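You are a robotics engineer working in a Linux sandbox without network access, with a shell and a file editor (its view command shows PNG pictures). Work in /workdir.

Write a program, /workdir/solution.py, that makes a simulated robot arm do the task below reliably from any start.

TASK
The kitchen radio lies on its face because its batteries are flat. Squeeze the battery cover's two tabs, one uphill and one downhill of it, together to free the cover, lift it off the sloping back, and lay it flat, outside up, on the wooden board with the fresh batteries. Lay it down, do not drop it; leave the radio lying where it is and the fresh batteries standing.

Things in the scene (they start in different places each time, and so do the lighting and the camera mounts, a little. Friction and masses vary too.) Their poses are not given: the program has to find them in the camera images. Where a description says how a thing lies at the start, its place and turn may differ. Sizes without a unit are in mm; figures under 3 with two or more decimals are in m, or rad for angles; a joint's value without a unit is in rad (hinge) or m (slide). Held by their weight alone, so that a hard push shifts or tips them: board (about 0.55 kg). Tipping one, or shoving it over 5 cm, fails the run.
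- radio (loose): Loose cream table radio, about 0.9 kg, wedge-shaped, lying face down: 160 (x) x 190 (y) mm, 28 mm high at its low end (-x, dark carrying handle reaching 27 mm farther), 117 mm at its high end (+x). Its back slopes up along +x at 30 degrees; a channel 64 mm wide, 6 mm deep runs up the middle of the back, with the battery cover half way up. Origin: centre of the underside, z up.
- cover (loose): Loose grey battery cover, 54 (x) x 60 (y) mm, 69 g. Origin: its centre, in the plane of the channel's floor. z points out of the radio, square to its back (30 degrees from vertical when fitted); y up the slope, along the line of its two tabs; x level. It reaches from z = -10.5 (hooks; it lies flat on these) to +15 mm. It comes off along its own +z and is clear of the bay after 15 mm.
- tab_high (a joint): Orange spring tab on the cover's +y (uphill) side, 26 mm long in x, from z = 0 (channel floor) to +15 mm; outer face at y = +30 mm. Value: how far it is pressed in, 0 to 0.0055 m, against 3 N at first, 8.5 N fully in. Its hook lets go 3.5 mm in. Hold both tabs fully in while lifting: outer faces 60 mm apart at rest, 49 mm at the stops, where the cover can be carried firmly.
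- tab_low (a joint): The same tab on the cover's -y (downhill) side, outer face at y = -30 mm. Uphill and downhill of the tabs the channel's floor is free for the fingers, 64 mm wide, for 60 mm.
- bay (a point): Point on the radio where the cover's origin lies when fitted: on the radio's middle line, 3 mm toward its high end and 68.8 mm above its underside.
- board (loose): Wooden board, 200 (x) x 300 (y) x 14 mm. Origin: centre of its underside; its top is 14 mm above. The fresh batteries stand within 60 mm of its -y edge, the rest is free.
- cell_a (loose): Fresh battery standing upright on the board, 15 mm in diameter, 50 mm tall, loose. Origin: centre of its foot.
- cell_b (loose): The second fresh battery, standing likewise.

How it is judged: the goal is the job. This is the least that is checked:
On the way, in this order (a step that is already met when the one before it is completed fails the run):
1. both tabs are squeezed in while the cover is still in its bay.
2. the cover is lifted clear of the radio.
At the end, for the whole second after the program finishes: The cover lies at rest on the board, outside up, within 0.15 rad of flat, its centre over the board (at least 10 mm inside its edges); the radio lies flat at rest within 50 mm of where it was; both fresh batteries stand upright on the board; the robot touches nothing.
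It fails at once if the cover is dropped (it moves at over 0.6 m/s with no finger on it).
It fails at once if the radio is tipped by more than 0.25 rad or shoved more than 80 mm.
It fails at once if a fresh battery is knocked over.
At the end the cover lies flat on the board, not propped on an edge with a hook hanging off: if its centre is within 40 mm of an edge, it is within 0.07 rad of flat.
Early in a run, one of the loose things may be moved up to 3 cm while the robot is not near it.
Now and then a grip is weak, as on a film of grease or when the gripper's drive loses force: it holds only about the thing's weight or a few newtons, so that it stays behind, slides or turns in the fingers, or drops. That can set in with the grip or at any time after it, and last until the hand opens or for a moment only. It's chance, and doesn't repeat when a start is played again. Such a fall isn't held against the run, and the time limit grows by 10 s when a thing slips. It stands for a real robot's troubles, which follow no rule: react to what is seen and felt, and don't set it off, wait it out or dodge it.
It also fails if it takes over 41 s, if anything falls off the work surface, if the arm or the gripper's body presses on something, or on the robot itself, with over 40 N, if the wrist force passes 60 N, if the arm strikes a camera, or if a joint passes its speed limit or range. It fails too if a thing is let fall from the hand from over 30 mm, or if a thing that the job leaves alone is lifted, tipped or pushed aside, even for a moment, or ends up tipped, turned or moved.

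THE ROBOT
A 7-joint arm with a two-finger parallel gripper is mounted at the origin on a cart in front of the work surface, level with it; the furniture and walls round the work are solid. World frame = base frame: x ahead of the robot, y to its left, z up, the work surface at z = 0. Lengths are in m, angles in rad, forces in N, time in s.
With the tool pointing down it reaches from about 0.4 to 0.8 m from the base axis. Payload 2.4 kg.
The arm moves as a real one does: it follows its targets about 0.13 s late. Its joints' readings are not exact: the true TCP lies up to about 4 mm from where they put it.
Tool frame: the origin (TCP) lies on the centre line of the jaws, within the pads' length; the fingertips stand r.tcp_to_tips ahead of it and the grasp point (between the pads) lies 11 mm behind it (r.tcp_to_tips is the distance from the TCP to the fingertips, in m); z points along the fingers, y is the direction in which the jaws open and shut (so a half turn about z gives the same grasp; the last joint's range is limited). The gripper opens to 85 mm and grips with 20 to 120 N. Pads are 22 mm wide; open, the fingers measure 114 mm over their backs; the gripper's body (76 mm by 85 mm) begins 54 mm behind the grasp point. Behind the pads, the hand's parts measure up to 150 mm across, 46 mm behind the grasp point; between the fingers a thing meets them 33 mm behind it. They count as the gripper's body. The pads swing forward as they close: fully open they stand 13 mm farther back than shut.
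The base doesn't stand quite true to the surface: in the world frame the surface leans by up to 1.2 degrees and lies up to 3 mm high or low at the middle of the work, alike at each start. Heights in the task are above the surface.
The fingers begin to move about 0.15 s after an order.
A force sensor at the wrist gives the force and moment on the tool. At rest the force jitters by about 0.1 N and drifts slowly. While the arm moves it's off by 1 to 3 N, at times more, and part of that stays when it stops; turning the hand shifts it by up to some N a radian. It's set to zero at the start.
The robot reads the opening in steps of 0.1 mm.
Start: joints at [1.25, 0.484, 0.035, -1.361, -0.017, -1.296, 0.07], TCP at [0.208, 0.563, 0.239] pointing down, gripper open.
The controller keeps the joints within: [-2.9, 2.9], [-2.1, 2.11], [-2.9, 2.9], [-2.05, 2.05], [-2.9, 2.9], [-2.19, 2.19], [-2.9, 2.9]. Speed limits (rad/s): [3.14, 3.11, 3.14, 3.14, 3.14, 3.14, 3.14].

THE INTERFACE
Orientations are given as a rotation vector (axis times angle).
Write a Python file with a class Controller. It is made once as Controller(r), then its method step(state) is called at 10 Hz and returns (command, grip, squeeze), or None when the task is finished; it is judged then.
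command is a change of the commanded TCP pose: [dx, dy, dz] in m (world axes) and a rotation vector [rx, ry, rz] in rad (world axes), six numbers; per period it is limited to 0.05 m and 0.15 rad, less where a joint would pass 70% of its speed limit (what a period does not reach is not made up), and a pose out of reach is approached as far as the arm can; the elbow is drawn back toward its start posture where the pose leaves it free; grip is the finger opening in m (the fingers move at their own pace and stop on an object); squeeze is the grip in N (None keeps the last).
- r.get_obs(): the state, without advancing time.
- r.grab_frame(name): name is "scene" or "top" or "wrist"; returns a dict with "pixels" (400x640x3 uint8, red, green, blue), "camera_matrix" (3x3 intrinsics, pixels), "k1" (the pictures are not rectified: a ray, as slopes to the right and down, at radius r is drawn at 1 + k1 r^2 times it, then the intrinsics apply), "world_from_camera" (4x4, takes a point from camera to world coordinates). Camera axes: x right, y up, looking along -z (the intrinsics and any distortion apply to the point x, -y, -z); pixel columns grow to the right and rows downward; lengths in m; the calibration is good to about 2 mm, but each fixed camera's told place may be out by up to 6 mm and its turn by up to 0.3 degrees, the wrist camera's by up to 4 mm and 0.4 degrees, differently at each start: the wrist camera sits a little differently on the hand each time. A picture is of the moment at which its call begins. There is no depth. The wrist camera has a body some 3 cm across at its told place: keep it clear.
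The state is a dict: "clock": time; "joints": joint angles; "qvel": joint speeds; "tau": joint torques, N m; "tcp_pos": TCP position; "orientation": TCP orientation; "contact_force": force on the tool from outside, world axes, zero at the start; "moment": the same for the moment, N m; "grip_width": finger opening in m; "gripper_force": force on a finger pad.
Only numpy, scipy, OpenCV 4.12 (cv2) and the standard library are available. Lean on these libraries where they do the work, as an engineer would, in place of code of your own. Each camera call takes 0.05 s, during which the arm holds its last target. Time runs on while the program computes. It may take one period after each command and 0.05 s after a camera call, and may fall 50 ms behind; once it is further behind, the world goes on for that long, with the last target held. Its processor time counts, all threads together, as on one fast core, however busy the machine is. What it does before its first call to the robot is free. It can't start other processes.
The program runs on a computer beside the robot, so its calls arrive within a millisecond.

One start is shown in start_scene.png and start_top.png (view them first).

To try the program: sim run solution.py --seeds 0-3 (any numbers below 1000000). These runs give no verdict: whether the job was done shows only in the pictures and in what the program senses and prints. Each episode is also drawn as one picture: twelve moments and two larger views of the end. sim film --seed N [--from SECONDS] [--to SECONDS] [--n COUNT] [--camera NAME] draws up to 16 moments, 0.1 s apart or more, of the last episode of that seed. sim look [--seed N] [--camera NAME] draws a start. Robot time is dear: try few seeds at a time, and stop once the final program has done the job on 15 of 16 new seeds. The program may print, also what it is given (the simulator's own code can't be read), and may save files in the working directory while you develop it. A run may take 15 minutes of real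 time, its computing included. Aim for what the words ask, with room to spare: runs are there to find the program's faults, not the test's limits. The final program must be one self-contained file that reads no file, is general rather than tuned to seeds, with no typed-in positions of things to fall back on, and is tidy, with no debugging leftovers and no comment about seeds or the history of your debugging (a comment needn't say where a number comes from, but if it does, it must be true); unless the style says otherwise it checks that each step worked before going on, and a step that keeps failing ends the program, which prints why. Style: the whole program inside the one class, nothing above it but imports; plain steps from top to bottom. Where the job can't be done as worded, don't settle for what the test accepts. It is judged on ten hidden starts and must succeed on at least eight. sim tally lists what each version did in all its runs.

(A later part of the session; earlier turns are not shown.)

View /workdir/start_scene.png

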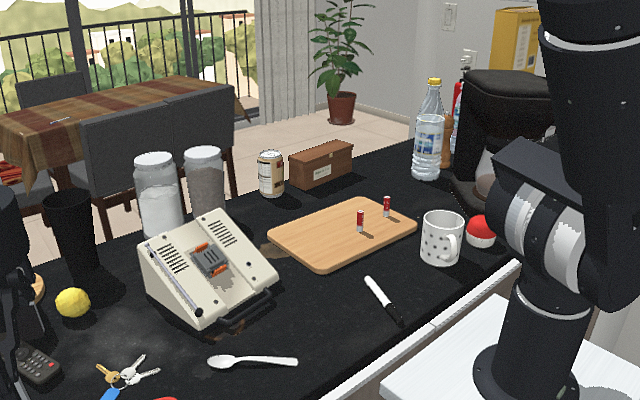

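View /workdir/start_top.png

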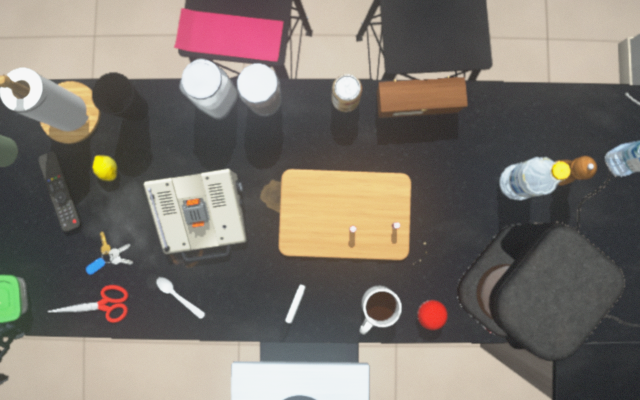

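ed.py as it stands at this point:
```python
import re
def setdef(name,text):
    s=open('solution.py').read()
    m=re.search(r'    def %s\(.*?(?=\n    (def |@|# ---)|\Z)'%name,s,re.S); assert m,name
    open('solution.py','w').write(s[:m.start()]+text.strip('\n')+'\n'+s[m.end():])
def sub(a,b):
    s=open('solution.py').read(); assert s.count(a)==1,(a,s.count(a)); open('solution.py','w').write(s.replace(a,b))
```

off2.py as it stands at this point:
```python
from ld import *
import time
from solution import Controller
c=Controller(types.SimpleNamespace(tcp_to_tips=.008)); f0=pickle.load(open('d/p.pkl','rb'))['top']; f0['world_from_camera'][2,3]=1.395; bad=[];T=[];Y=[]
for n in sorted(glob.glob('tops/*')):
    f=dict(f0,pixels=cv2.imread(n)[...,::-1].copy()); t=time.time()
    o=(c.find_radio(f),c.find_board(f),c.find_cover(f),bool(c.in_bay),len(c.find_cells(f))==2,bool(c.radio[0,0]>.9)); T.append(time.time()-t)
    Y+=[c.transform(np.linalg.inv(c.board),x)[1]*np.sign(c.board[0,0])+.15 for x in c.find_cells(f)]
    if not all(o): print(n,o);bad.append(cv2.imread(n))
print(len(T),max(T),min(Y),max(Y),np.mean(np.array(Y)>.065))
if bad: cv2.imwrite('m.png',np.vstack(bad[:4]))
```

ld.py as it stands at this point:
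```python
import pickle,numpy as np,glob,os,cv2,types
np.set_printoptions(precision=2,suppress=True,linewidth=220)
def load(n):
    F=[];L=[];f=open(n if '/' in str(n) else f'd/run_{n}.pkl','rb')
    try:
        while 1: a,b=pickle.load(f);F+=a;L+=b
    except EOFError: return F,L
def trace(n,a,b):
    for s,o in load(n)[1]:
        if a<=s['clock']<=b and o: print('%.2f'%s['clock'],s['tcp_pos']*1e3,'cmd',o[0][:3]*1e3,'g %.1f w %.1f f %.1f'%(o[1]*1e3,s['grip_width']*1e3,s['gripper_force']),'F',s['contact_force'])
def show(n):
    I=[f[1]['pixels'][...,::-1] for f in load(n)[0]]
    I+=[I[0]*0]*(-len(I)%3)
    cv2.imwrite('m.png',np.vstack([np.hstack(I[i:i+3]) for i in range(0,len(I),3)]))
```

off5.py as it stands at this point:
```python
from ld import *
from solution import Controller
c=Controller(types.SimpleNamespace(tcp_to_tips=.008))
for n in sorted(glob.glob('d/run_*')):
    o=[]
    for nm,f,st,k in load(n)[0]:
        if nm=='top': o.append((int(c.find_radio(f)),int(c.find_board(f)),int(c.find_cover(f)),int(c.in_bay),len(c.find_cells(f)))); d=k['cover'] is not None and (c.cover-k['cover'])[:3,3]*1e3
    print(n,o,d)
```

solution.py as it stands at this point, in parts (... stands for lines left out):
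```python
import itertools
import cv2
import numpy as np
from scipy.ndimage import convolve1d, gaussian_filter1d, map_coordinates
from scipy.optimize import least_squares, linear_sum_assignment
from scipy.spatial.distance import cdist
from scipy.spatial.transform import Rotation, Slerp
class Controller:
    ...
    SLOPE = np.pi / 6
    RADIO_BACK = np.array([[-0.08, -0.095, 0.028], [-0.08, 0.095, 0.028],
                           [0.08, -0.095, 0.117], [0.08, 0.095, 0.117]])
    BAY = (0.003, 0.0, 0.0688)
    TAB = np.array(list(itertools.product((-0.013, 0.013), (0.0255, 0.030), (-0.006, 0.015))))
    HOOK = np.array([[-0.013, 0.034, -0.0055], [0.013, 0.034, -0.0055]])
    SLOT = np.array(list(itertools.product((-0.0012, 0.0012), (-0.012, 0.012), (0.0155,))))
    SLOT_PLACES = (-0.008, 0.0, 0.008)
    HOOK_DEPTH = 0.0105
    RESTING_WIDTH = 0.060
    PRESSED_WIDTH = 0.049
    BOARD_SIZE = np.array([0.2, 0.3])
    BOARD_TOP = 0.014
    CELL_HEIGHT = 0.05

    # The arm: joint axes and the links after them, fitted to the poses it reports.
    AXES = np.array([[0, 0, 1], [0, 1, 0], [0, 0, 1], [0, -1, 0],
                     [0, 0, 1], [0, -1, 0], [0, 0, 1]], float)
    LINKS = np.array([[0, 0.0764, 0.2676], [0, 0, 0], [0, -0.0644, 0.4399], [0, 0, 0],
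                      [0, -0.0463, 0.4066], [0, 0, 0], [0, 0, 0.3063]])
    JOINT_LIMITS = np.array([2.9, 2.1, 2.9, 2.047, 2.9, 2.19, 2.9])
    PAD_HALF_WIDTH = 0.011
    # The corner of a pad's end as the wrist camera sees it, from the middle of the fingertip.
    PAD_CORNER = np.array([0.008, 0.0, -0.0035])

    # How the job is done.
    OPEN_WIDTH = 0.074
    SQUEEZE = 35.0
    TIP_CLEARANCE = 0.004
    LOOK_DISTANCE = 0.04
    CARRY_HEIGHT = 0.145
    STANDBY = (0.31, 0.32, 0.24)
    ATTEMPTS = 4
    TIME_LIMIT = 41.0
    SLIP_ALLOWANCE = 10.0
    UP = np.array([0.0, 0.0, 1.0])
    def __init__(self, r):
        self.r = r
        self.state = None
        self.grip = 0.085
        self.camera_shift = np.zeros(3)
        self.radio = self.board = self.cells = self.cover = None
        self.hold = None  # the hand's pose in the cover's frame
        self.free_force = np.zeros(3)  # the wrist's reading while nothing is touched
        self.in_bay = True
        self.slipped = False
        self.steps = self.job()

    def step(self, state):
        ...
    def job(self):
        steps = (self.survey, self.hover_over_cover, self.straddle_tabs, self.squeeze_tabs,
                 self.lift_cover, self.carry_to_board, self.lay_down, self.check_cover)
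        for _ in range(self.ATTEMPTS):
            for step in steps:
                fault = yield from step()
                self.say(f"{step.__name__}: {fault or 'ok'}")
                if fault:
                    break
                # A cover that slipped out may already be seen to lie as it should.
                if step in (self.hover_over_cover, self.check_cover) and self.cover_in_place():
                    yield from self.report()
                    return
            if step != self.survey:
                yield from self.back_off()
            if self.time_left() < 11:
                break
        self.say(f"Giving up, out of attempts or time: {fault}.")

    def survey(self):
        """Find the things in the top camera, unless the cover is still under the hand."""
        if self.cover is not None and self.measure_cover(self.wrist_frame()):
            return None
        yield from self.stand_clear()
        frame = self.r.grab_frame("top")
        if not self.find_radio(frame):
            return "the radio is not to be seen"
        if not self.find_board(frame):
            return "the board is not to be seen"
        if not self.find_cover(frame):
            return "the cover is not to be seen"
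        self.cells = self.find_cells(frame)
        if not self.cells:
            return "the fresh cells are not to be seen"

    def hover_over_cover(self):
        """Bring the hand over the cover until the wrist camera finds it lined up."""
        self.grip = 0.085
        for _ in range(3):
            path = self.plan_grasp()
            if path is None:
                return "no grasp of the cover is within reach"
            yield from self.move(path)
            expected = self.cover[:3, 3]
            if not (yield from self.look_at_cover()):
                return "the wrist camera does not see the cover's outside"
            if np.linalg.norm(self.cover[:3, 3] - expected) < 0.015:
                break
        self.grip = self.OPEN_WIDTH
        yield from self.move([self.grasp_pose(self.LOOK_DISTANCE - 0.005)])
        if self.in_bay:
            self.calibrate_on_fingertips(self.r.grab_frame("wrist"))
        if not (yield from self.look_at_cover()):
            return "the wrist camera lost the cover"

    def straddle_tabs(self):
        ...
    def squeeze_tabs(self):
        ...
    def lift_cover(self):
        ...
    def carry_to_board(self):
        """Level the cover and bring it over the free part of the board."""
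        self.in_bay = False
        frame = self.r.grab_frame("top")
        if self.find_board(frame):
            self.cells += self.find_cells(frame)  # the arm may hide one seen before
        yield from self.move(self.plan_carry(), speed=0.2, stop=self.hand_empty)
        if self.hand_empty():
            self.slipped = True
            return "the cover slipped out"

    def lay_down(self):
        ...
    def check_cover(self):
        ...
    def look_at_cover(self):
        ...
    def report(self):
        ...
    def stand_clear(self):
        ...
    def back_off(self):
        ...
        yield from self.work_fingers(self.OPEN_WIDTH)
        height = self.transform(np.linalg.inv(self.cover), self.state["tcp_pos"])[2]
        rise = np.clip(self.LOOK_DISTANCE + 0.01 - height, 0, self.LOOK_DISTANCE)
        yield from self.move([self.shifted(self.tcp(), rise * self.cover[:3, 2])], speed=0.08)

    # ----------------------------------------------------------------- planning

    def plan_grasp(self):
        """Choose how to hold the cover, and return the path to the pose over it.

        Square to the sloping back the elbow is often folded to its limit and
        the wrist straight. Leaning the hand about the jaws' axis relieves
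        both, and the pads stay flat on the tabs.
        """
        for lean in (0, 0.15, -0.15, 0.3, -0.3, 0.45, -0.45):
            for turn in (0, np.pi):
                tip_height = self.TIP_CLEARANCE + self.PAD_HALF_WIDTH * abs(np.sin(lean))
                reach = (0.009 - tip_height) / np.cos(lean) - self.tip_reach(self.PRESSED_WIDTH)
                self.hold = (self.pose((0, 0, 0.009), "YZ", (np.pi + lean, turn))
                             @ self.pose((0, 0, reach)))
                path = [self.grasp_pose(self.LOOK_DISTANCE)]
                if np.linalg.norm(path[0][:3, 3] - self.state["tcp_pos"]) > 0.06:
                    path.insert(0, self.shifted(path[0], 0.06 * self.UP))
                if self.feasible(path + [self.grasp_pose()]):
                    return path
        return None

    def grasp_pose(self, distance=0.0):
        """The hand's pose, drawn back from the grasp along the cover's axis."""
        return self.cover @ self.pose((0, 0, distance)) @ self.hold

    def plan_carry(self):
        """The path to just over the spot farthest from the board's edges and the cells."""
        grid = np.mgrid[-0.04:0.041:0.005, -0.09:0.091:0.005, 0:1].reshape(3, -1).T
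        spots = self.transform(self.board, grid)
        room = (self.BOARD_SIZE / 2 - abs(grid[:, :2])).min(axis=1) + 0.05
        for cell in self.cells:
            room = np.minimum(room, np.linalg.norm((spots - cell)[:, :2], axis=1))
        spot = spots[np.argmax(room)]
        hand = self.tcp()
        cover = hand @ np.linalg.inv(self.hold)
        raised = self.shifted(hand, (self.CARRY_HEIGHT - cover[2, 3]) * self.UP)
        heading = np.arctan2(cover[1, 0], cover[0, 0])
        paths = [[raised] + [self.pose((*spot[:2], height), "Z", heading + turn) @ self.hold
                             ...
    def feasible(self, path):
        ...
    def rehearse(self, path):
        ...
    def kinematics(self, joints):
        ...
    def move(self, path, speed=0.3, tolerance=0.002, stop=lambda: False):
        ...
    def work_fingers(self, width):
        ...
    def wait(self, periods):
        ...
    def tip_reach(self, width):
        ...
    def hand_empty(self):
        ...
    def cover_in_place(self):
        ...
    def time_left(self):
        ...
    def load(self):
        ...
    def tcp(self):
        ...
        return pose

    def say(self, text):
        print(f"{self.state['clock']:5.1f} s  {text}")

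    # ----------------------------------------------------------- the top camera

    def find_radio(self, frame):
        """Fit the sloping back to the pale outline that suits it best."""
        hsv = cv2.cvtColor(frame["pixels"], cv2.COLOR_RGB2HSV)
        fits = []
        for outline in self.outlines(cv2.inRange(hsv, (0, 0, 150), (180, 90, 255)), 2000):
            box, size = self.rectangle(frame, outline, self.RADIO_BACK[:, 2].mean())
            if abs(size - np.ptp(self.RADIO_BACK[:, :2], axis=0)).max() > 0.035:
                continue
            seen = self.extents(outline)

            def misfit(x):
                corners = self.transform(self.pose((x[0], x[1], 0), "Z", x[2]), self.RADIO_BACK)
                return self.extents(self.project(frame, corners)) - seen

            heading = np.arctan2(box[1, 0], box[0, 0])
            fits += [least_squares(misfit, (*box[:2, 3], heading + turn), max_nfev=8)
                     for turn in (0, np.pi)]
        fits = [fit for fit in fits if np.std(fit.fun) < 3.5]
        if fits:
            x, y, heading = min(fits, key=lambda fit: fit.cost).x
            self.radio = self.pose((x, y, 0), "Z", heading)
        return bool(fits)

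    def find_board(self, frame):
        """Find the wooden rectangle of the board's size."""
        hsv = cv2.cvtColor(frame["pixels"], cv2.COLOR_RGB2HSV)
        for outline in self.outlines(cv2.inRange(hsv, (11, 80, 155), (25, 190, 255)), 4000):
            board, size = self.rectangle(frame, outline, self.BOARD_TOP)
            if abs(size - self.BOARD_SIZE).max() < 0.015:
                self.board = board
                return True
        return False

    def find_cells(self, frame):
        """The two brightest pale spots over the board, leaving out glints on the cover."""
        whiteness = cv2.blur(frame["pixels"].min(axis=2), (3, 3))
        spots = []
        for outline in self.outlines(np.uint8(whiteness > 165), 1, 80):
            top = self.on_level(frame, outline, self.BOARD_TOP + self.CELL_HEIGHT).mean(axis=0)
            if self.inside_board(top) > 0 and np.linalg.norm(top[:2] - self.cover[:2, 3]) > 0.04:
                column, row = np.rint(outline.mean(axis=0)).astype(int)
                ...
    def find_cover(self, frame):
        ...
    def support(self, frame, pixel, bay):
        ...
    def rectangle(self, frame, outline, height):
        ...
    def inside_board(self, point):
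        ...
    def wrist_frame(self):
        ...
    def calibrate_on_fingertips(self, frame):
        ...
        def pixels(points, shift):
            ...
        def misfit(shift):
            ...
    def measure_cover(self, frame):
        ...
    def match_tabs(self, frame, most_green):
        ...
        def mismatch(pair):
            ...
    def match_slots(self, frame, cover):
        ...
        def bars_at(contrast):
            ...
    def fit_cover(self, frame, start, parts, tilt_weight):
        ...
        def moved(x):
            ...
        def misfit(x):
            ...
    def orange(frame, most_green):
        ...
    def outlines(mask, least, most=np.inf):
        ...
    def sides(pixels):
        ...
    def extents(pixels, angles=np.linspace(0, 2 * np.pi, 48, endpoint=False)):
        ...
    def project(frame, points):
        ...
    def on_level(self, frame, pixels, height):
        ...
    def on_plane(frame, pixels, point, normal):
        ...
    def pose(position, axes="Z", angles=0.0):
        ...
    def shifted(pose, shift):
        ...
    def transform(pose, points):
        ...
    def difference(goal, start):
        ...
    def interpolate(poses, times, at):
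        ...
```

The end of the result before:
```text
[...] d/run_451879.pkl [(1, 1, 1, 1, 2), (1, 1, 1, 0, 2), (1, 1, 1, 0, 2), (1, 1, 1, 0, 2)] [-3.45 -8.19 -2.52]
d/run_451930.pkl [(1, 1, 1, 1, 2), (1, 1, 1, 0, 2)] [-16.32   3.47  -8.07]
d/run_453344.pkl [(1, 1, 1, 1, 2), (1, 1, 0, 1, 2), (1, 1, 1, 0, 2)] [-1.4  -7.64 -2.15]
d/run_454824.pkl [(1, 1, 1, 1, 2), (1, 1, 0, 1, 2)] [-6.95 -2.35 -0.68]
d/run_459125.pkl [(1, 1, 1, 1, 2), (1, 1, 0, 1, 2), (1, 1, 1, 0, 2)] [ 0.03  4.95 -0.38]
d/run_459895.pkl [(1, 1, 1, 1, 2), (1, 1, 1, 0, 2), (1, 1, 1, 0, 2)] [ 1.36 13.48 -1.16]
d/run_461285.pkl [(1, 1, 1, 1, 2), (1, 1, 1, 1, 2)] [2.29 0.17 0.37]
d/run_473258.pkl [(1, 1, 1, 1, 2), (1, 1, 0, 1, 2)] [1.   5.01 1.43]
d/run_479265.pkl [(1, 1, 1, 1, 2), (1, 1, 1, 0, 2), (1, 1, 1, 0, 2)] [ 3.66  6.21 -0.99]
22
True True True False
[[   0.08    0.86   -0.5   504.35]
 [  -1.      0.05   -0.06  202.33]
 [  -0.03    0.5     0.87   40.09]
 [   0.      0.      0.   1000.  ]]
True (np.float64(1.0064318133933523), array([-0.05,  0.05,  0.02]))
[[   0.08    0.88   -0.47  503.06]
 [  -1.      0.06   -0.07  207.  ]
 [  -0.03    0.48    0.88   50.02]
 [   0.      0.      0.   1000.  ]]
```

```bash
cd /workdir; cat > e9.py <<'E'
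from ed import *
sub("    BAY = (","    VENTS = np.array([[0.037, -0.055, 0.093], [0.037, 0.055, 0.093]])\n    BAY = (")
setdef('find_radio','''
    def find_radio(self, frame):
        """Fit the sloping back to a pale outline; the dark vents mark its high half."""
        hsv = cv2.cvtColor(frame["pixels"], cv2.COLOR_RGB2HSV)
        streaks = cv2.blur(cv2.morphologyEx(hsv[..., 2], cv2.MORPH_BLACKHAT, np.ones((5, 5))), (11, 11))
        fits = []
        for outline in self.outlines(cv2.inRange(hsv, (0, 0, 135), (180, 90, 255)), 2000):
            box, size = self.rectangle(frame, outline, self.RADIO_BACK[:, 2].mean())
            if abs(size - np.ptp(self.RADIO_BACK[:, :2], axis=0)).max() > 0.035:
                continue
            seen = self.extents(outline)

            def draw(x, points):
                return self.project(frame, self.transform(self.pose((*x[:2], 0), "Z", x[2]), points))

            heading = np.arctan2(box[1, 0], box[0, 0])
            start = max([(*box[:2, 3], heading + turn) for turn in (0, np.pi)],
                        key=lambda x: map_coordinates(streaks.T, draw(x, self.VENTS).T, order=1).mean())
            fits.append(least_squares(lambda x: self.extents(draw(x, self.RADIO_BACK)) - seen,
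                                      start, max_nfev=8))
        fit = min(fits, key=lambda fit: fit.cost, default=None)
        if fit is None or np.std(fit.fun) > 3.5:
            return False
        self.radio = self.pose((*fit.x[:2], 0), "Z", fit.x[2])
        return True
''')
sub("(11, 80, 155)","(11, 80, 140)")
setdef('plan_grasp','''
    def plan_grasp(self):
        """Choose how to hold the cover, and return the path to the pose over it.

        Square to the sloping back the elbow is often folded to its limit and
        the wrist straight. Leaning the hand about the jaws' axis relieves
        both, and the pads stay flat on the tabs. A cover lying loose on the
        slope can also be taken by a more upright hand: it settles onto the pads.
        """
        loose_on_slope = not self.in_bay and abs(self.cover[2, 1]) > 0.2
        pitch = -0.15 * np.sign(self.cover[2, 1]) * loose_on_slope
        for lean in (0, 0.15, -0.15, 0.3, -0.3, 0.45, -0.45):
            for turn in (0, np.pi):
                tip_height = self.TIP_CLEARANCE + self.PAD_HALF_WIDTH * abs(np.sin(lean))
                tip_height -= 0.002 * loose_on_slope
                reach = (0.009 - tip_height) / np.cos(lean) - self.tip_reach(self.PRESSED_WIDTH)
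                self.hold, self.approach = [
                    self.pose((0, 0, 0.009), "XYZ", (angle, np.pi + lean, turn)) @ self.pose((0, 0, reach))
                    for angle in (0, pitch)]
                path = [self.grasp_pose(self.LOOK_DISTANCE)]
                if np.linalg.norm(path[0][:3, 3] - self.state["tcp_pos"]) > 0.06:
                    path.insert(0, self.shifted(path[0], max(0.06, 0.16 - path[0][2, 3]) * self.UP))
                if self.clear_of_radio(self.grasp_pose()) and self.feasible(path + [self.grasp_pose()]):
                    return path
        return None

    def clear_of_radio(self, hand):
        """Whether the hand's body keeps out of the radio's wedge."""
        x, y, z = self.transform(np.linalg.inv(self.radio) @ hand, self.HAND_BODY).T
        back = self.RADIO_BACK[:, 2].mean() + x * np.tan(self.SLOPE)
        return not np.any((abs(x) < 0.085) & (abs(y) < 0.1) & (z < back + 0.01))
''')
sub("self.pose((0, 0, distance)) @ self.hold","self.pose((0, 0, distance)) @ self.approach")
sub("        self.hold = None  # the hand's pose in the cover's frame\n","        self.approach = self.hold = None  # the hand in the cover's frame, before and after gripping\n")
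sub("    PAD_HALF_WIDTH = 0.011\n","""    HAND_BODY = np.array([*itertools.product((-0.02, 0.02), (-0.07, 0.07), (-0.057,)),
                          *itertools.product((-0.038, 0.038), (-0.043, 0.043), (-0.065,))])
    PAD_HALF_WIDTH = 0.011
""")
E
python3 e9.py; python3 off2.py; python3 off5.py | cut -c1-95
cat > off7.py <<'E'
from ld import *
import time
from scipy.spatial.transform import Rotation as R
from solution import Controller
c=Controller(types.SimpleNamespace(tcp_to_tips=.008))
def setq(q):
    T,_=c.kinematics(q); c.state=dict(joints=q,tcp_pos=T[:3,3],orientation=R.from_matrix(T[:3,:3]).as_rotvec())
for slid in (0,1):
  print('slid',slid); tm=0;wy=0
  for x in (.465,.49,.52,.55,.59):
    for y in (-.24,-.18,-.11,.15,.2,.28):
      o=[]
      for yaw in (-.3,-.15,0,.15,.3):
        setq(np.array([1.14,.22,-.29,-1.75,.07,-1.18,.81])); c.radio=c.pose((x,y,0),'Z',yaw); c.in_bay=not slid
        c.cover=c.radio@c.pose(c.BAY,'ZX',(-np.pi/2,c.SLOPE))@c.pose((0,-.057*slid,.01*slid)); t=time.time(); p=c.plan_grasp(); tm=max(tm,time.time()-t)
        if p is None: o.append(' none  ');continue
        wy=min(wy,c.transform(c.grasp_pose(),np.array([0,0,-.306]))[1]); o.append('%5.2f %d'%(-np.arcsin(c.hold[0,2]),c.hold[0,0]>0))
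      print(x,'%5.2f'%y,' | '.join(o))
  print('time',tm,'wrist y',wy)
E
OMP_NUM_THREADS=1 python3 off7.py
```

```text
tops/22.png (True, False, True, True, True, True)
tops/235.png (True, False, True, True, False, True)
tops/298.png (True, False, True, True, False, True)
140 0.0357813835144043 0.01962746293032322 0.17073074840650937 0.6967509025270758
d/run_439587.pkl [(1, 1, 1, 1, 2), (1, 1, 0, 1, 2), (1, 1, 1, 0, 2)] [-4.68 -7.98 -2.7 ]
d/run_441900.pkl [(1, 1, 1, 1, 2), (1, 1, 0, 1, 2), (1, 1, 1, 0, 2)] [-4.62 -5.37  0.24]
d/run_448601.pkl [(1, 1, 1, 1, 2), (1, 1, 1, 0, 2), (1, 1, 1, 0, 2)] [-11.5   -1.64   0.93]
d/run_449705.pkl [(1, 1, 1, 1, 2), (1, 1, 1, 0, 2), (1, 1, 1, 0, 2), (1, 1, 1, 0, 2)] [-47.45 -
d/run_451879.pkl [(1, 1, 1, 1, 2), (1, 0, 1, 0, 2), (1, 1, 1, 0, 2), (1, 1, 1, 0, 2)] [-3.45 -8
d/run_451930.pkl [(1, 1, 1, 1, 2), (1, 1, 1, 0, 2)] [-16.33   3.46  -7.96]
d/run_453344.pkl [(1, 1, 1, 1, 2), (1, 1, 0, 1, 2), (1, 1, 1, 0, 2)] [-1.4  -7.64 -2.15]
d/run_454824.pkl [(1, 1, 1, 1, 2), (1, 1, 0, 1, 2)] [-7.29 -2.28 -0.68]
d/run_459125.pkl [(1, 1, 1, 1, 2), (1, 1, 0, 1, 2), (1, 1, 1, 0, 2)] [ 0.03  4.95 -0.38]
d/run_459895.pkl [(1, 1, 1, 1, 2), (1, 1, 1, 0, 2), (1, 1, 1, 0, 2)] [ 1.36 13.48 -1.16]
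d/run_461285.pkl [(1, 1, 1, 1, 2), (1, 0, 1, 1, 2)] [2.19 0.46 0.37]
d/run_473258.pkl [(1, 1, 1, 1, 2), (1, 0, 0, 1, 2)] [0.56 5.03 1.43]
d/run_479265.pkl [(1, 1, 1, 1, 2), (1, 1, 1, 0, 2), (1, 1, 1, 0, 2)] [ 3.66  6.21 -0.99]
slid 0
0.465 -0.24 -0.00 1 | -0.00 1 | -0.00 1 | -0.00 1 | -0.00 1
0.465 -0.18  0.15 1 | -0.00 1 | -0.00 1 | -0.00 1 | -0.00 1
0.465 -0.11 -0.30 0 |  0.30 1 |  0.15 1 |  0.15 1 | -0.00 1
0.465  0.15 -0.15 0 | -0.30 0 | -0.45 0 | -0.15 1 |  0.30 1
0.465  0.20 -0.15 0 | -0.15 0 |  0.15 0 | -0.45 0 | -0.00 0
0.465  0.28 -0.00 0 | -0.15 0 | -0.15 0 | -0.30 0 |  0.30 1
0.49 -0.24 -0.00 1 | -0.00 1 | -0.00 1 | -0.00 1 | -0.00 1
0.49 -0.18  0.15 1 | -0.00 1 | -0.00 1 | -0.00 1 | -0.00 1
0.49 -0.11 -0.00 1 | -0.00 1 | -0.00 1 | -0.00 1 | -0.00 1
0.49  0.15 -0.15 0 | -0.30 0 |  0.15 0 |  0.15 1 | -0.00 1
0.49  0.20 -0.15 0 | -0.15 0 |  0.30 1 |  0.30 1 |  0.15 1
0.49  0.28 -0.00 0 | -0.15 0 | -0.15 0 | -0.30 0 | -0.30 0
0.52 -0.24  0.15 1 | -0.00 1 | -0.00 1 | -0.00 1 | -0.00 1
0.52 -0.18  0.15 1 |  0.15 1 | -0.00 1 | -0.00 1 | -0.00 1
0.52 -0.11  0.15 1 |  0.15 1 |  0.15 1 | -0.00 1 | -0.00 1
0.52  0.15 -0.15 0 | -0.30 0 |  0.30 1 |  0.30 1 |  0.15 1
0.52  0.20 -0.15 0 | -0.15 0 | -0.30 0 |  0.30 1 |  0.30 1
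0.52  0.28 -0.00 0 | -0.00 0 | -0.15 0 | -0.30 0 |  0.30 1
0.55 -0.24  0.15 0 | -0.00 1 | -0.00 1 | -0.00 1 | -0.00 1
0.55 -0.18  0.15 1 |  0.15 1 | -0.00 1 | -0.00 1 | -0.00 1
0.55 -0.11  0.30 1 |  0.15 1 |  0.15 1 | -0.00 1 | -0.00 1
0.55  0.15 -0.15 0 | -0.15 0 | -0.30 0 |  0.30 1 |  0.15 1
0.55  0.20 -0.15 0 | -0.15 0 | -0.30 0 |  0.30 1 |  0.30 0
0.55  0.28 -0.00 0 | -0.00 0 | -0.15 0 | -0.15 0 |  0.30 1
0.59 -0.24  0.15 0 | -0.00 1 | -0.00 0 | -0.00 1 | -0.00 1
0.59 -0.18  0.15 1 |  0.15 0 | -0.00 1 | -0.00 1 | -0.00 1
0.59 -0.11  0.30 0 |  0.15 1 |  0.15 0 | -0.00 1 | -0.00 1
0.59  0.15 -0.15 0 | -0.15 0 |  0.30 1 |  0.30 1 |  0.15 1
0.59  0.20 -0.00 0 | -0.15 0 | -0.15 0 |  0.30 1 |  0.15 1
0.59  0.28 -0.00 0 | -0.00 0 | -0.15 0 | -0.15 0 |  0.30 1
time 0.13748717308044434 wrist y -0.2856164852684747
slid 1
0.465 -0.24  0.15 1 |  0.15 1 | -0.00 1 | -0.00 1 | -0.00 1
0.465 -0.18  0.30 1 |  0.15 1 |  0.15 1 | -0.00 1 | -0.00 1
0.465 -0.11 -0.45 0 |  0.45 1 |  0.30 1 |  0.15 1 | -0.00 1
0.465  0.15 -0.00 0 | -0.00 0 | -0.15 1 | -0.30 1 |  0.45 1
0.465  0.20 -0.00 0 | -0.00 0 | -0.00 0 | -0.00 0 | -0.15 0
0.465  0.28 -0.00 0 | -0.00 0 | -0.15 0 | -0.15 0 |  0.15 0
0.49 -0.24 -0.00 0 | -0.00 1 | -0.00 1 | -0.00 1 | -0.00 1
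0.49 -0.18 -0.00 1 | -0.00 1 | -0.00 1 | -0.00 1 | -0.00 1
0.49 -0.11 -0.30 0 |  0.30 1 |  0.15 1 | -0.00 1 | -0.00 1
0.49  0.15 -0.00 0 | -0.00 0 | -0.00 0 | -0.00 0 |  0.30 1
0.49  0.20 -0.00 0 | -0.15 0 |  0.15 0 | -0.00 0 | -0.00 0
0.49  0.28 -0.00 0 | -0.00 0 | -0.00 1 | -0.15 0 |  0.30 0
0.52 -0.24 -0.00 1 | -0.00 0 | -0.00 1 | -0.00 1 | -0.00 1
0.52 -0.18 -0.00 0 | -0.00 0 | -0.00 1 | -0.00 1 | -0.00 1
0.52 -0.11 -0.00 0 | -0.00 0 | -0.00 1 | -0.00 1 | -0.00 1
0.52  0.15 -0.00 1 | -0.15 0 |  0.15 0 | -0.00 0 | -0.00 0
0.52  0.20 -0.00 0 | -0.00 1 | -0.15 0 |  0.15 0 |  0.15 0
0.52  0.28 -0.00 0 | -0.00 0 | -0.00 0 | -0.15 0 | -0.15 1
0.55 -0.24 -0.00 1 | -0.00 0 | -0.00 1 | -0.00 1 | -0.00 1
0.55 -0.18 -0.00 1 | -0.00 1 | -0.00 0 | -0.00 1 | -0.00 1
0.55 -0.11  0.15 0 |  0.15 0 | -0.00 0 | -0.00 1 | -0.00 1
0.55  0.15 -0.00 0 | -0.15 0 | -0.15 0 |  0.15 0 |  0.15 0
0.55  0.20 -0.00 0 | -0.00 0 | -0.15 0 | -0.15 1 |  0.15 0
0.55  0.28 -0.00 0 | -0.00 0 | -0.00 0 | -0.00 1 |  0.15 1
0.59 -0.24 -0.00 0 | -0.00 0 | -0.00 0 | -0.00 1 | -0.00 1
0.59 -0.18 -0.00 1 | -0.00 0 | -0.00 0 | -0.00 0 | -0.00 1
0.59 -0.11 -0.00 1 | -0.00 1 | -0.00 1 | -0.00 0 | -0.00 1
0.59  0.15 -0.00 0 | -0.00 1 | -0.00 1 |  0.15 1 | -0.00 1
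0.59  0.20 -0.00 0 | -0.00 0 | -0.00 1 | -0.00 1 | -0.00 1
0.59  0.28 -0.00 0 | -0.00 0 | -0.00 0 | -0.00 0 | -0.00 1
time 0.17599272727966309 wrist y -0.2892666441168142
```

```bash
cd /workdir; cat > e10.py <<'E'
from ed import *
setdef('find_board','''
    def find_board(self, frame):
        """Find the wooden rectangle of the board's size, brighter than the counter's stains."""
        hsv = cv2.cvtColor(frame["pixels"], cv2.COLOR_RGB2HSV)
        for brightness in (160, 180, 140, 120):
            wood = cv2.inRange(hsv, (11, 80, brightness), (25, 190, 255))
            for outline in self.outlines(cv2.morphologyEx(wood, cv2.MORPH_OPEN, np.ones((5, 5))), 4000):
                board, size = self.rectangle(frame, outline, self.BOARD_TOP)
                if abs(size - self.BOARD_SIZE).max() < 0.015:
                    self.board = board
                    return True
        return False
''')
sub('''        for outline in self.outlines(cv2.inRange(hsv, (0, 0, 135), (180, 90, 255)), 2000):
''','''        pale = [cv2.inRange(hsv, (0, 0, brightness), (180, 90, 255)) for brightness in (130, 155)]
        for outline in itertools.chain(*(self.outlines(mask, 2000) for mask in pale)):
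''')
sub('''        if self.cover is not None and self.measure_cover(self.wrist_frame()):
            return None
''','''        was_over_cover, self.over_cover = self.over_cover, False
        if was_over_cover and self.measure_cover(self.wrist_frame()):
            return None
''')
sub('''            return "the wrist camera lost the cover"
''','''            return "the wrist camera lost the cover"
        self.over_cover = True
''')
sub("        self.slipped = False\n","        self.over_cover = False\n        self.slipped = False\n")
sub("            if step != self.survey:\n","            if self.over_cover:\n")
sub('''        self.in_bay = False
        frame''','''        self.in_bay, self.approach = False, self.hold
        frame''')
E
python3 e10.py; python3 off2.py; python3 off5.py | grep -c "(1, 0"; . ./mk.sh
mk lift_cover 5; sim run dev.py --seeds 107; mk carry_to_board 11; sim run dev.py --seeds 109; mk lift_cover 1; sed -i 's/i>=1+3/i>=8/; s/s.grip=0.068/s.grip=0.068; c=c*(i>3)/' dev.py; sim run dev.py --seeds 106
```

```text
140 0.045899152755737305 0.019446295102901023 0.17093580513200501 0.6964285714285714
0
seed 107: ran (30.43 s, 0.18 s of it while the program computed)
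  peaks (forces smoothed over 0.04 s; joint_speed as a share of its limit): {'wrist_N': 22.57, 'joint_speed': 0.49}
  printed:
      1.6 s  survey: ok                       w 85.0 F [ 1.18  0.46 -0.53] q [ 1.14  0.22 -0.29 -1.75  0.07 -1.18  0.81]
    d/run_449705.pkl
      4.9 s  hover_over_cover: ok             w 74.0 F [-0.15  0.48 -0.08] q [ 0.48  0.41 -0.24 -1.97  1.01 -0.38  0.75]
      6.6 s  straddle_tabs: ok                w 74.0 F [ 0.08  0.29 -0.2 ] q [ 0.41  0.47 -0.17 -1.95  1.1  -0.34  0.64]
      7.9 s  squeeze_tabs: ok                 w 47.3 F [-0.15  0.1   1.81] q [ 0.41  0.47 -0.17 -1.95  1.1  -0.34  0.65]
      9.0 s  lift_cover: the cover stayed behind or slid out w 34.3 F [ 0.19 -0.09  0.3 ] q [ 0.48  0.41 -0.24 -1.97  1.03 -0.37  0.74]
     10.5 s  survey: ok                       w 74.0 F [-0.03  0.27 -0.37] q [ 0.5   0.39 -0.26 -1.97  1.   -0.38  0.77]
     15.1 s  hover_over_cover: ok             w 74.0 F [0.74 0.76 0.11] q [ 0.94  0.47 -0.35 -2.03 -0.45 -0.45 -0.6 ]
     17.2 s  straddle_tabs: ok                w 74.0 F [0.56 0.53 0.2 ] q [ 0.95  0.58 -0.39 -1.99 -0.37 -0.37 -0.66]
     18.5 s  squeeze_tabs: ok                 w 47.6 F [ 6.39  0.11 13.4 ] q [ 0.98  0.58 -0.42 -1.98 -0.33 -0.37 -0.7 ]
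     19.7 s  lift_cover: ok                   w 47.4 F [ 0.39  0.35 -0.74] q [ 1.01  0.52 -0.45 -1.99 -0.3  -0.42 -0.73]
     22.6 s  carry_to_board: ok               w 47.4 F [ 0.6   0.29 -0.77] q [ 0.34  0.65 -0.26 -1.75 -0.2  -0.76 -1.45]
     26.6 s  lay_down: ok                     w 74.0 F [0.76 0.62 0.22] q [ 0.31  0.6  -0.23 -1.75 -0.24 -0.81 -1.43]
     26.7 s  check_cover: ok                  w 74.0 F [ 0.53  0.28 -0.03] q [ 0.31  0.6  -0.22 -1.75 -0.24 -0.81 -1.43]
     26.7 s  Done: the cover lies on the board. w 74.0 F [ 0.53  0.28 -0.03] q [ 0.31  0.6  -0.22 -1.75 -0.24 -0.81 -1.43]
     29.1 s  The radio is seen 5 mm from where it was, and 4 cells are seen standing. w 74.0 F [-0.05  0.48 -0.85] q [ 1.05  0.2  -0.21 -1.77  0.05 -1.18  0.79]
    shift [-0.85 -1.39  3.71] hold z [ 0.3   0.   -0.96] [-0.96  0.   -0.3 ]
seed 107 drawn, picture: /workdir/pics/film_16_107.png
1 run
seed 109: ran (33.16 s, 0.06 s of it while the program computed)
  peaks (forces smoothed over 0.04 s; joint_speed as a share of its limit): {'wrist_N': 8.47, 'joint_speed': 0.49}
  printed:
      1.6 s  survey: ok                       w 85.0 F [ 0.32 -1.02 -0.16] q [ 1.14  0.22 -0.29 -1.75  0.07 -1.18  0.81]
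    d/run_452512.pkl
      5.5 s  hover_over_cover: ok             w 74.0 F [-0.02 -0.19  0.13] q [ 0.    0.47 -0.5  -1.94  0.98 -0.44  0.45]
      7.3 s  straddle_tabs: ok                w 74.0 F [-0.2  -0.2   0.53] q [-0.06  0.53 -0.42 -1.91  1.05 -0.39  0.38]
      8.6 s  squeeze_tabs: ok                 w 47.6 F [-0.4  -0.43  1.37] q [-0.05  0.53 -0.43 -1.91  1.05 -0.39  0.39]
      9.8 s  lift_cover: ok                   w 47.6 F [0.13 0.33 0.04] q [ 0.    0.48 -0.49 -1.93  0.98 -0.43  0.45]
     11.5 s  carry_to_board: the cover slipped out w 34.3 F [ 1.09 -0.92  0.19] q [ 0.78  0.57 -0.83 -1.77  0.52 -0.77  1.43]
     15.1 s  survey: ok                       w 74.0 F [0.99 0.25 0.58] q [ 1.    0.18 -0.15 -1.79  0.03 -1.17  0.87]
     18.5 s  hover_over_cover: ok             w 74.0 F [-0.04 -0.01 -0.11] q [ 0.06  0.58 -0.09 -1.74  0.07 -0.83 -1.32]
     20.3 s  straddle_tabs: ok                w 74.0 F [-0.4  -0.03  0.34] q [ 0.04  0.63 -0.06 -1.76  0.06 -0.75 -1.3 ]
     21.6 s  squeeze_tabs: ok                 w 47.4 F [-0.65  0.02  4.  ] q [ 0.04  0.63 -0.05 -1.76  0.05 -0.76 -1.29]
     22.8 s  lift_cover: ok                   w 47.4 F [ 0.1  -0.38 -0.24] q [ 0.04  0.58 -0.05 -1.75  0.04 -0.82 -1.29]
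     26.1 s  carry_to_board: ok               w 47.4 F [-0.08  0.03 -0.3 ] q [ 0.4   0.72  0.04 -1.48 -0.04 -0.95 -0.8 ]
     29.9 s  lay_down: ok                     w 74.0 F [ 0.09 -0.75  0.42] q [ 0.41  0.69  0.03 -1.46 -0.03 -1.   -0.8 ]
     30.0 s  check_cover: ok                  w 74.0 F [-0.05 -0.28  0.29] q [ 0.41  0.69  0.03 -1.46 -0.03 -1.   -0.8 ]
     30.0 s  Done: the cover lies on the board. w 74.0 F [-0.05 -0.28  0.29] q [ 0.41  0.69  0.03 -1.46 -0.03 -1.   -0.8 ]
     31.8 s  The radio is seen 0 mm from where it was, and 3 cells are seen standing. w 74.0 F [-0.42 -0.33  0.12] q [ 0.99  0.19 -0.15 -1.77  0.03 -1.17  0.78]
    shift [-3.37 -1.88  1.21] hold z [ 0.  0. -1.] [-1.  0. -0.]
seed 109 drawn, picture: /workdir/pics/film_17_109.png
1 run
seed 106: ran (27.9 s, 0.05 s of it while the program computed)
  peaks (forces smoothed over 0.04 s; joint_speed as a share of its limit): {'wrist_N': 14.31, 'joint_speed': 0.28}
  printed:
      1.6 s  survey: ok                       w 85.0 F [-0.02 -0.99  0.04] q [ 1.14  0.22 -0.29 -1.75  0.07 -1.18  0.81]
    d/run_439587.pkl
      5.5 s  hover_over_cover: ok             w 74.0 F [-0.24 -0.39  0.02] q [-0.11  0.49 -0.39 -1.86  0.9  -0.48  0.43]
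      7.2 s  straddle_tabs: ok                w 74.0 F [-0.45 -0.34  0.69] q [-0.19  0.54 -0.27 -1.85  0.9  -0.41  0.43]
      8.6 s  squeeze_tabs: ok                 w 47.6 F [-3.34  0.51  7.31] q [-0.22  0.52 -0.23 -1.86  0.86 -0.39  0.46]
      9.7 s  lift_cover: the cover stayed behind or slid out w 34.3 F [ 0.11 -0.51 -0.08] q [-0.2   0.46 -0.26 -1.89  0.8  -0.43  0.52]
     11.2 s  survey: ok                       w 74.0 F [ 0.23 -0.12  0.74] q [-0.19  0.43 -0.26 -1.89  0.77 -0.44  0.54]
     12.5 s  hover_over_cover: ok             w 74.0 F [ 0.09 -0.16 -0.05] q [-0.2   0.45 -0.25 -1.89  0.77 -0.43  0.54]
     14.3 s  straddle_tabs: ok                w 74.0 F [-0.24 -0.36 -0.02] q [-0.27  0.51 -0.16 -1.87  0.81 -0.37  0.49]
     15.7 s  squeeze_tabs: ok                 w 47.6 F [-2.01 -0.8   4.59] q [-0.28  0.5  -0.15 -1.88  0.79 -0.37  0.51]
     16.9 s  lift_cover: ok                   w 47.6 F [-0.51 -0.39 -0.59] q [-0.25  0.44 -0.19 -1.9   0.74 -0.41  0.55]
     20.0 s  carry_to_board: ok               w 47.6 F [-0.18 -0.32 -0.54] q [ 0.56  0.53 -0.37 -1.91  0.27 -0.75  1.62]
     24.2 s  lay_down: ok                     w 74.0 F [-0.33 -0.88 -0.01] q [ 0.57  0.5  -0.39 -1.9   0.26 -0.79  1.63]
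     24.3 s  check_cover: ok                  w 74.0 F [-0.05 -0.7   0.25] q [ 0.57  0.5  -0.39 -1.9   0.26 -0.8   1.63]
     24.3 s  Done: the cover lies on the board. w 74.0 F [-0.05 -0.7   0.25] q [ 0.57  0.5  -0.39 -1.9   0.26 -0.8   1.63]
     26.6 s  The radio is seen 2 mm from where it was, and 4 cells are seen standing. w 74.0 F [ 0.32 -0.41  0.18] q [ 0.92  0.16 -0.05 -1.8   0.01 -1.17  0.89]
    shift [-0.27 -1.08  0.89] hold z [ 0.  0. -1.] [1. 0. 0.]
seed 106 drawn, picture: /workdir/pics/film_18_106.png
1 run
```

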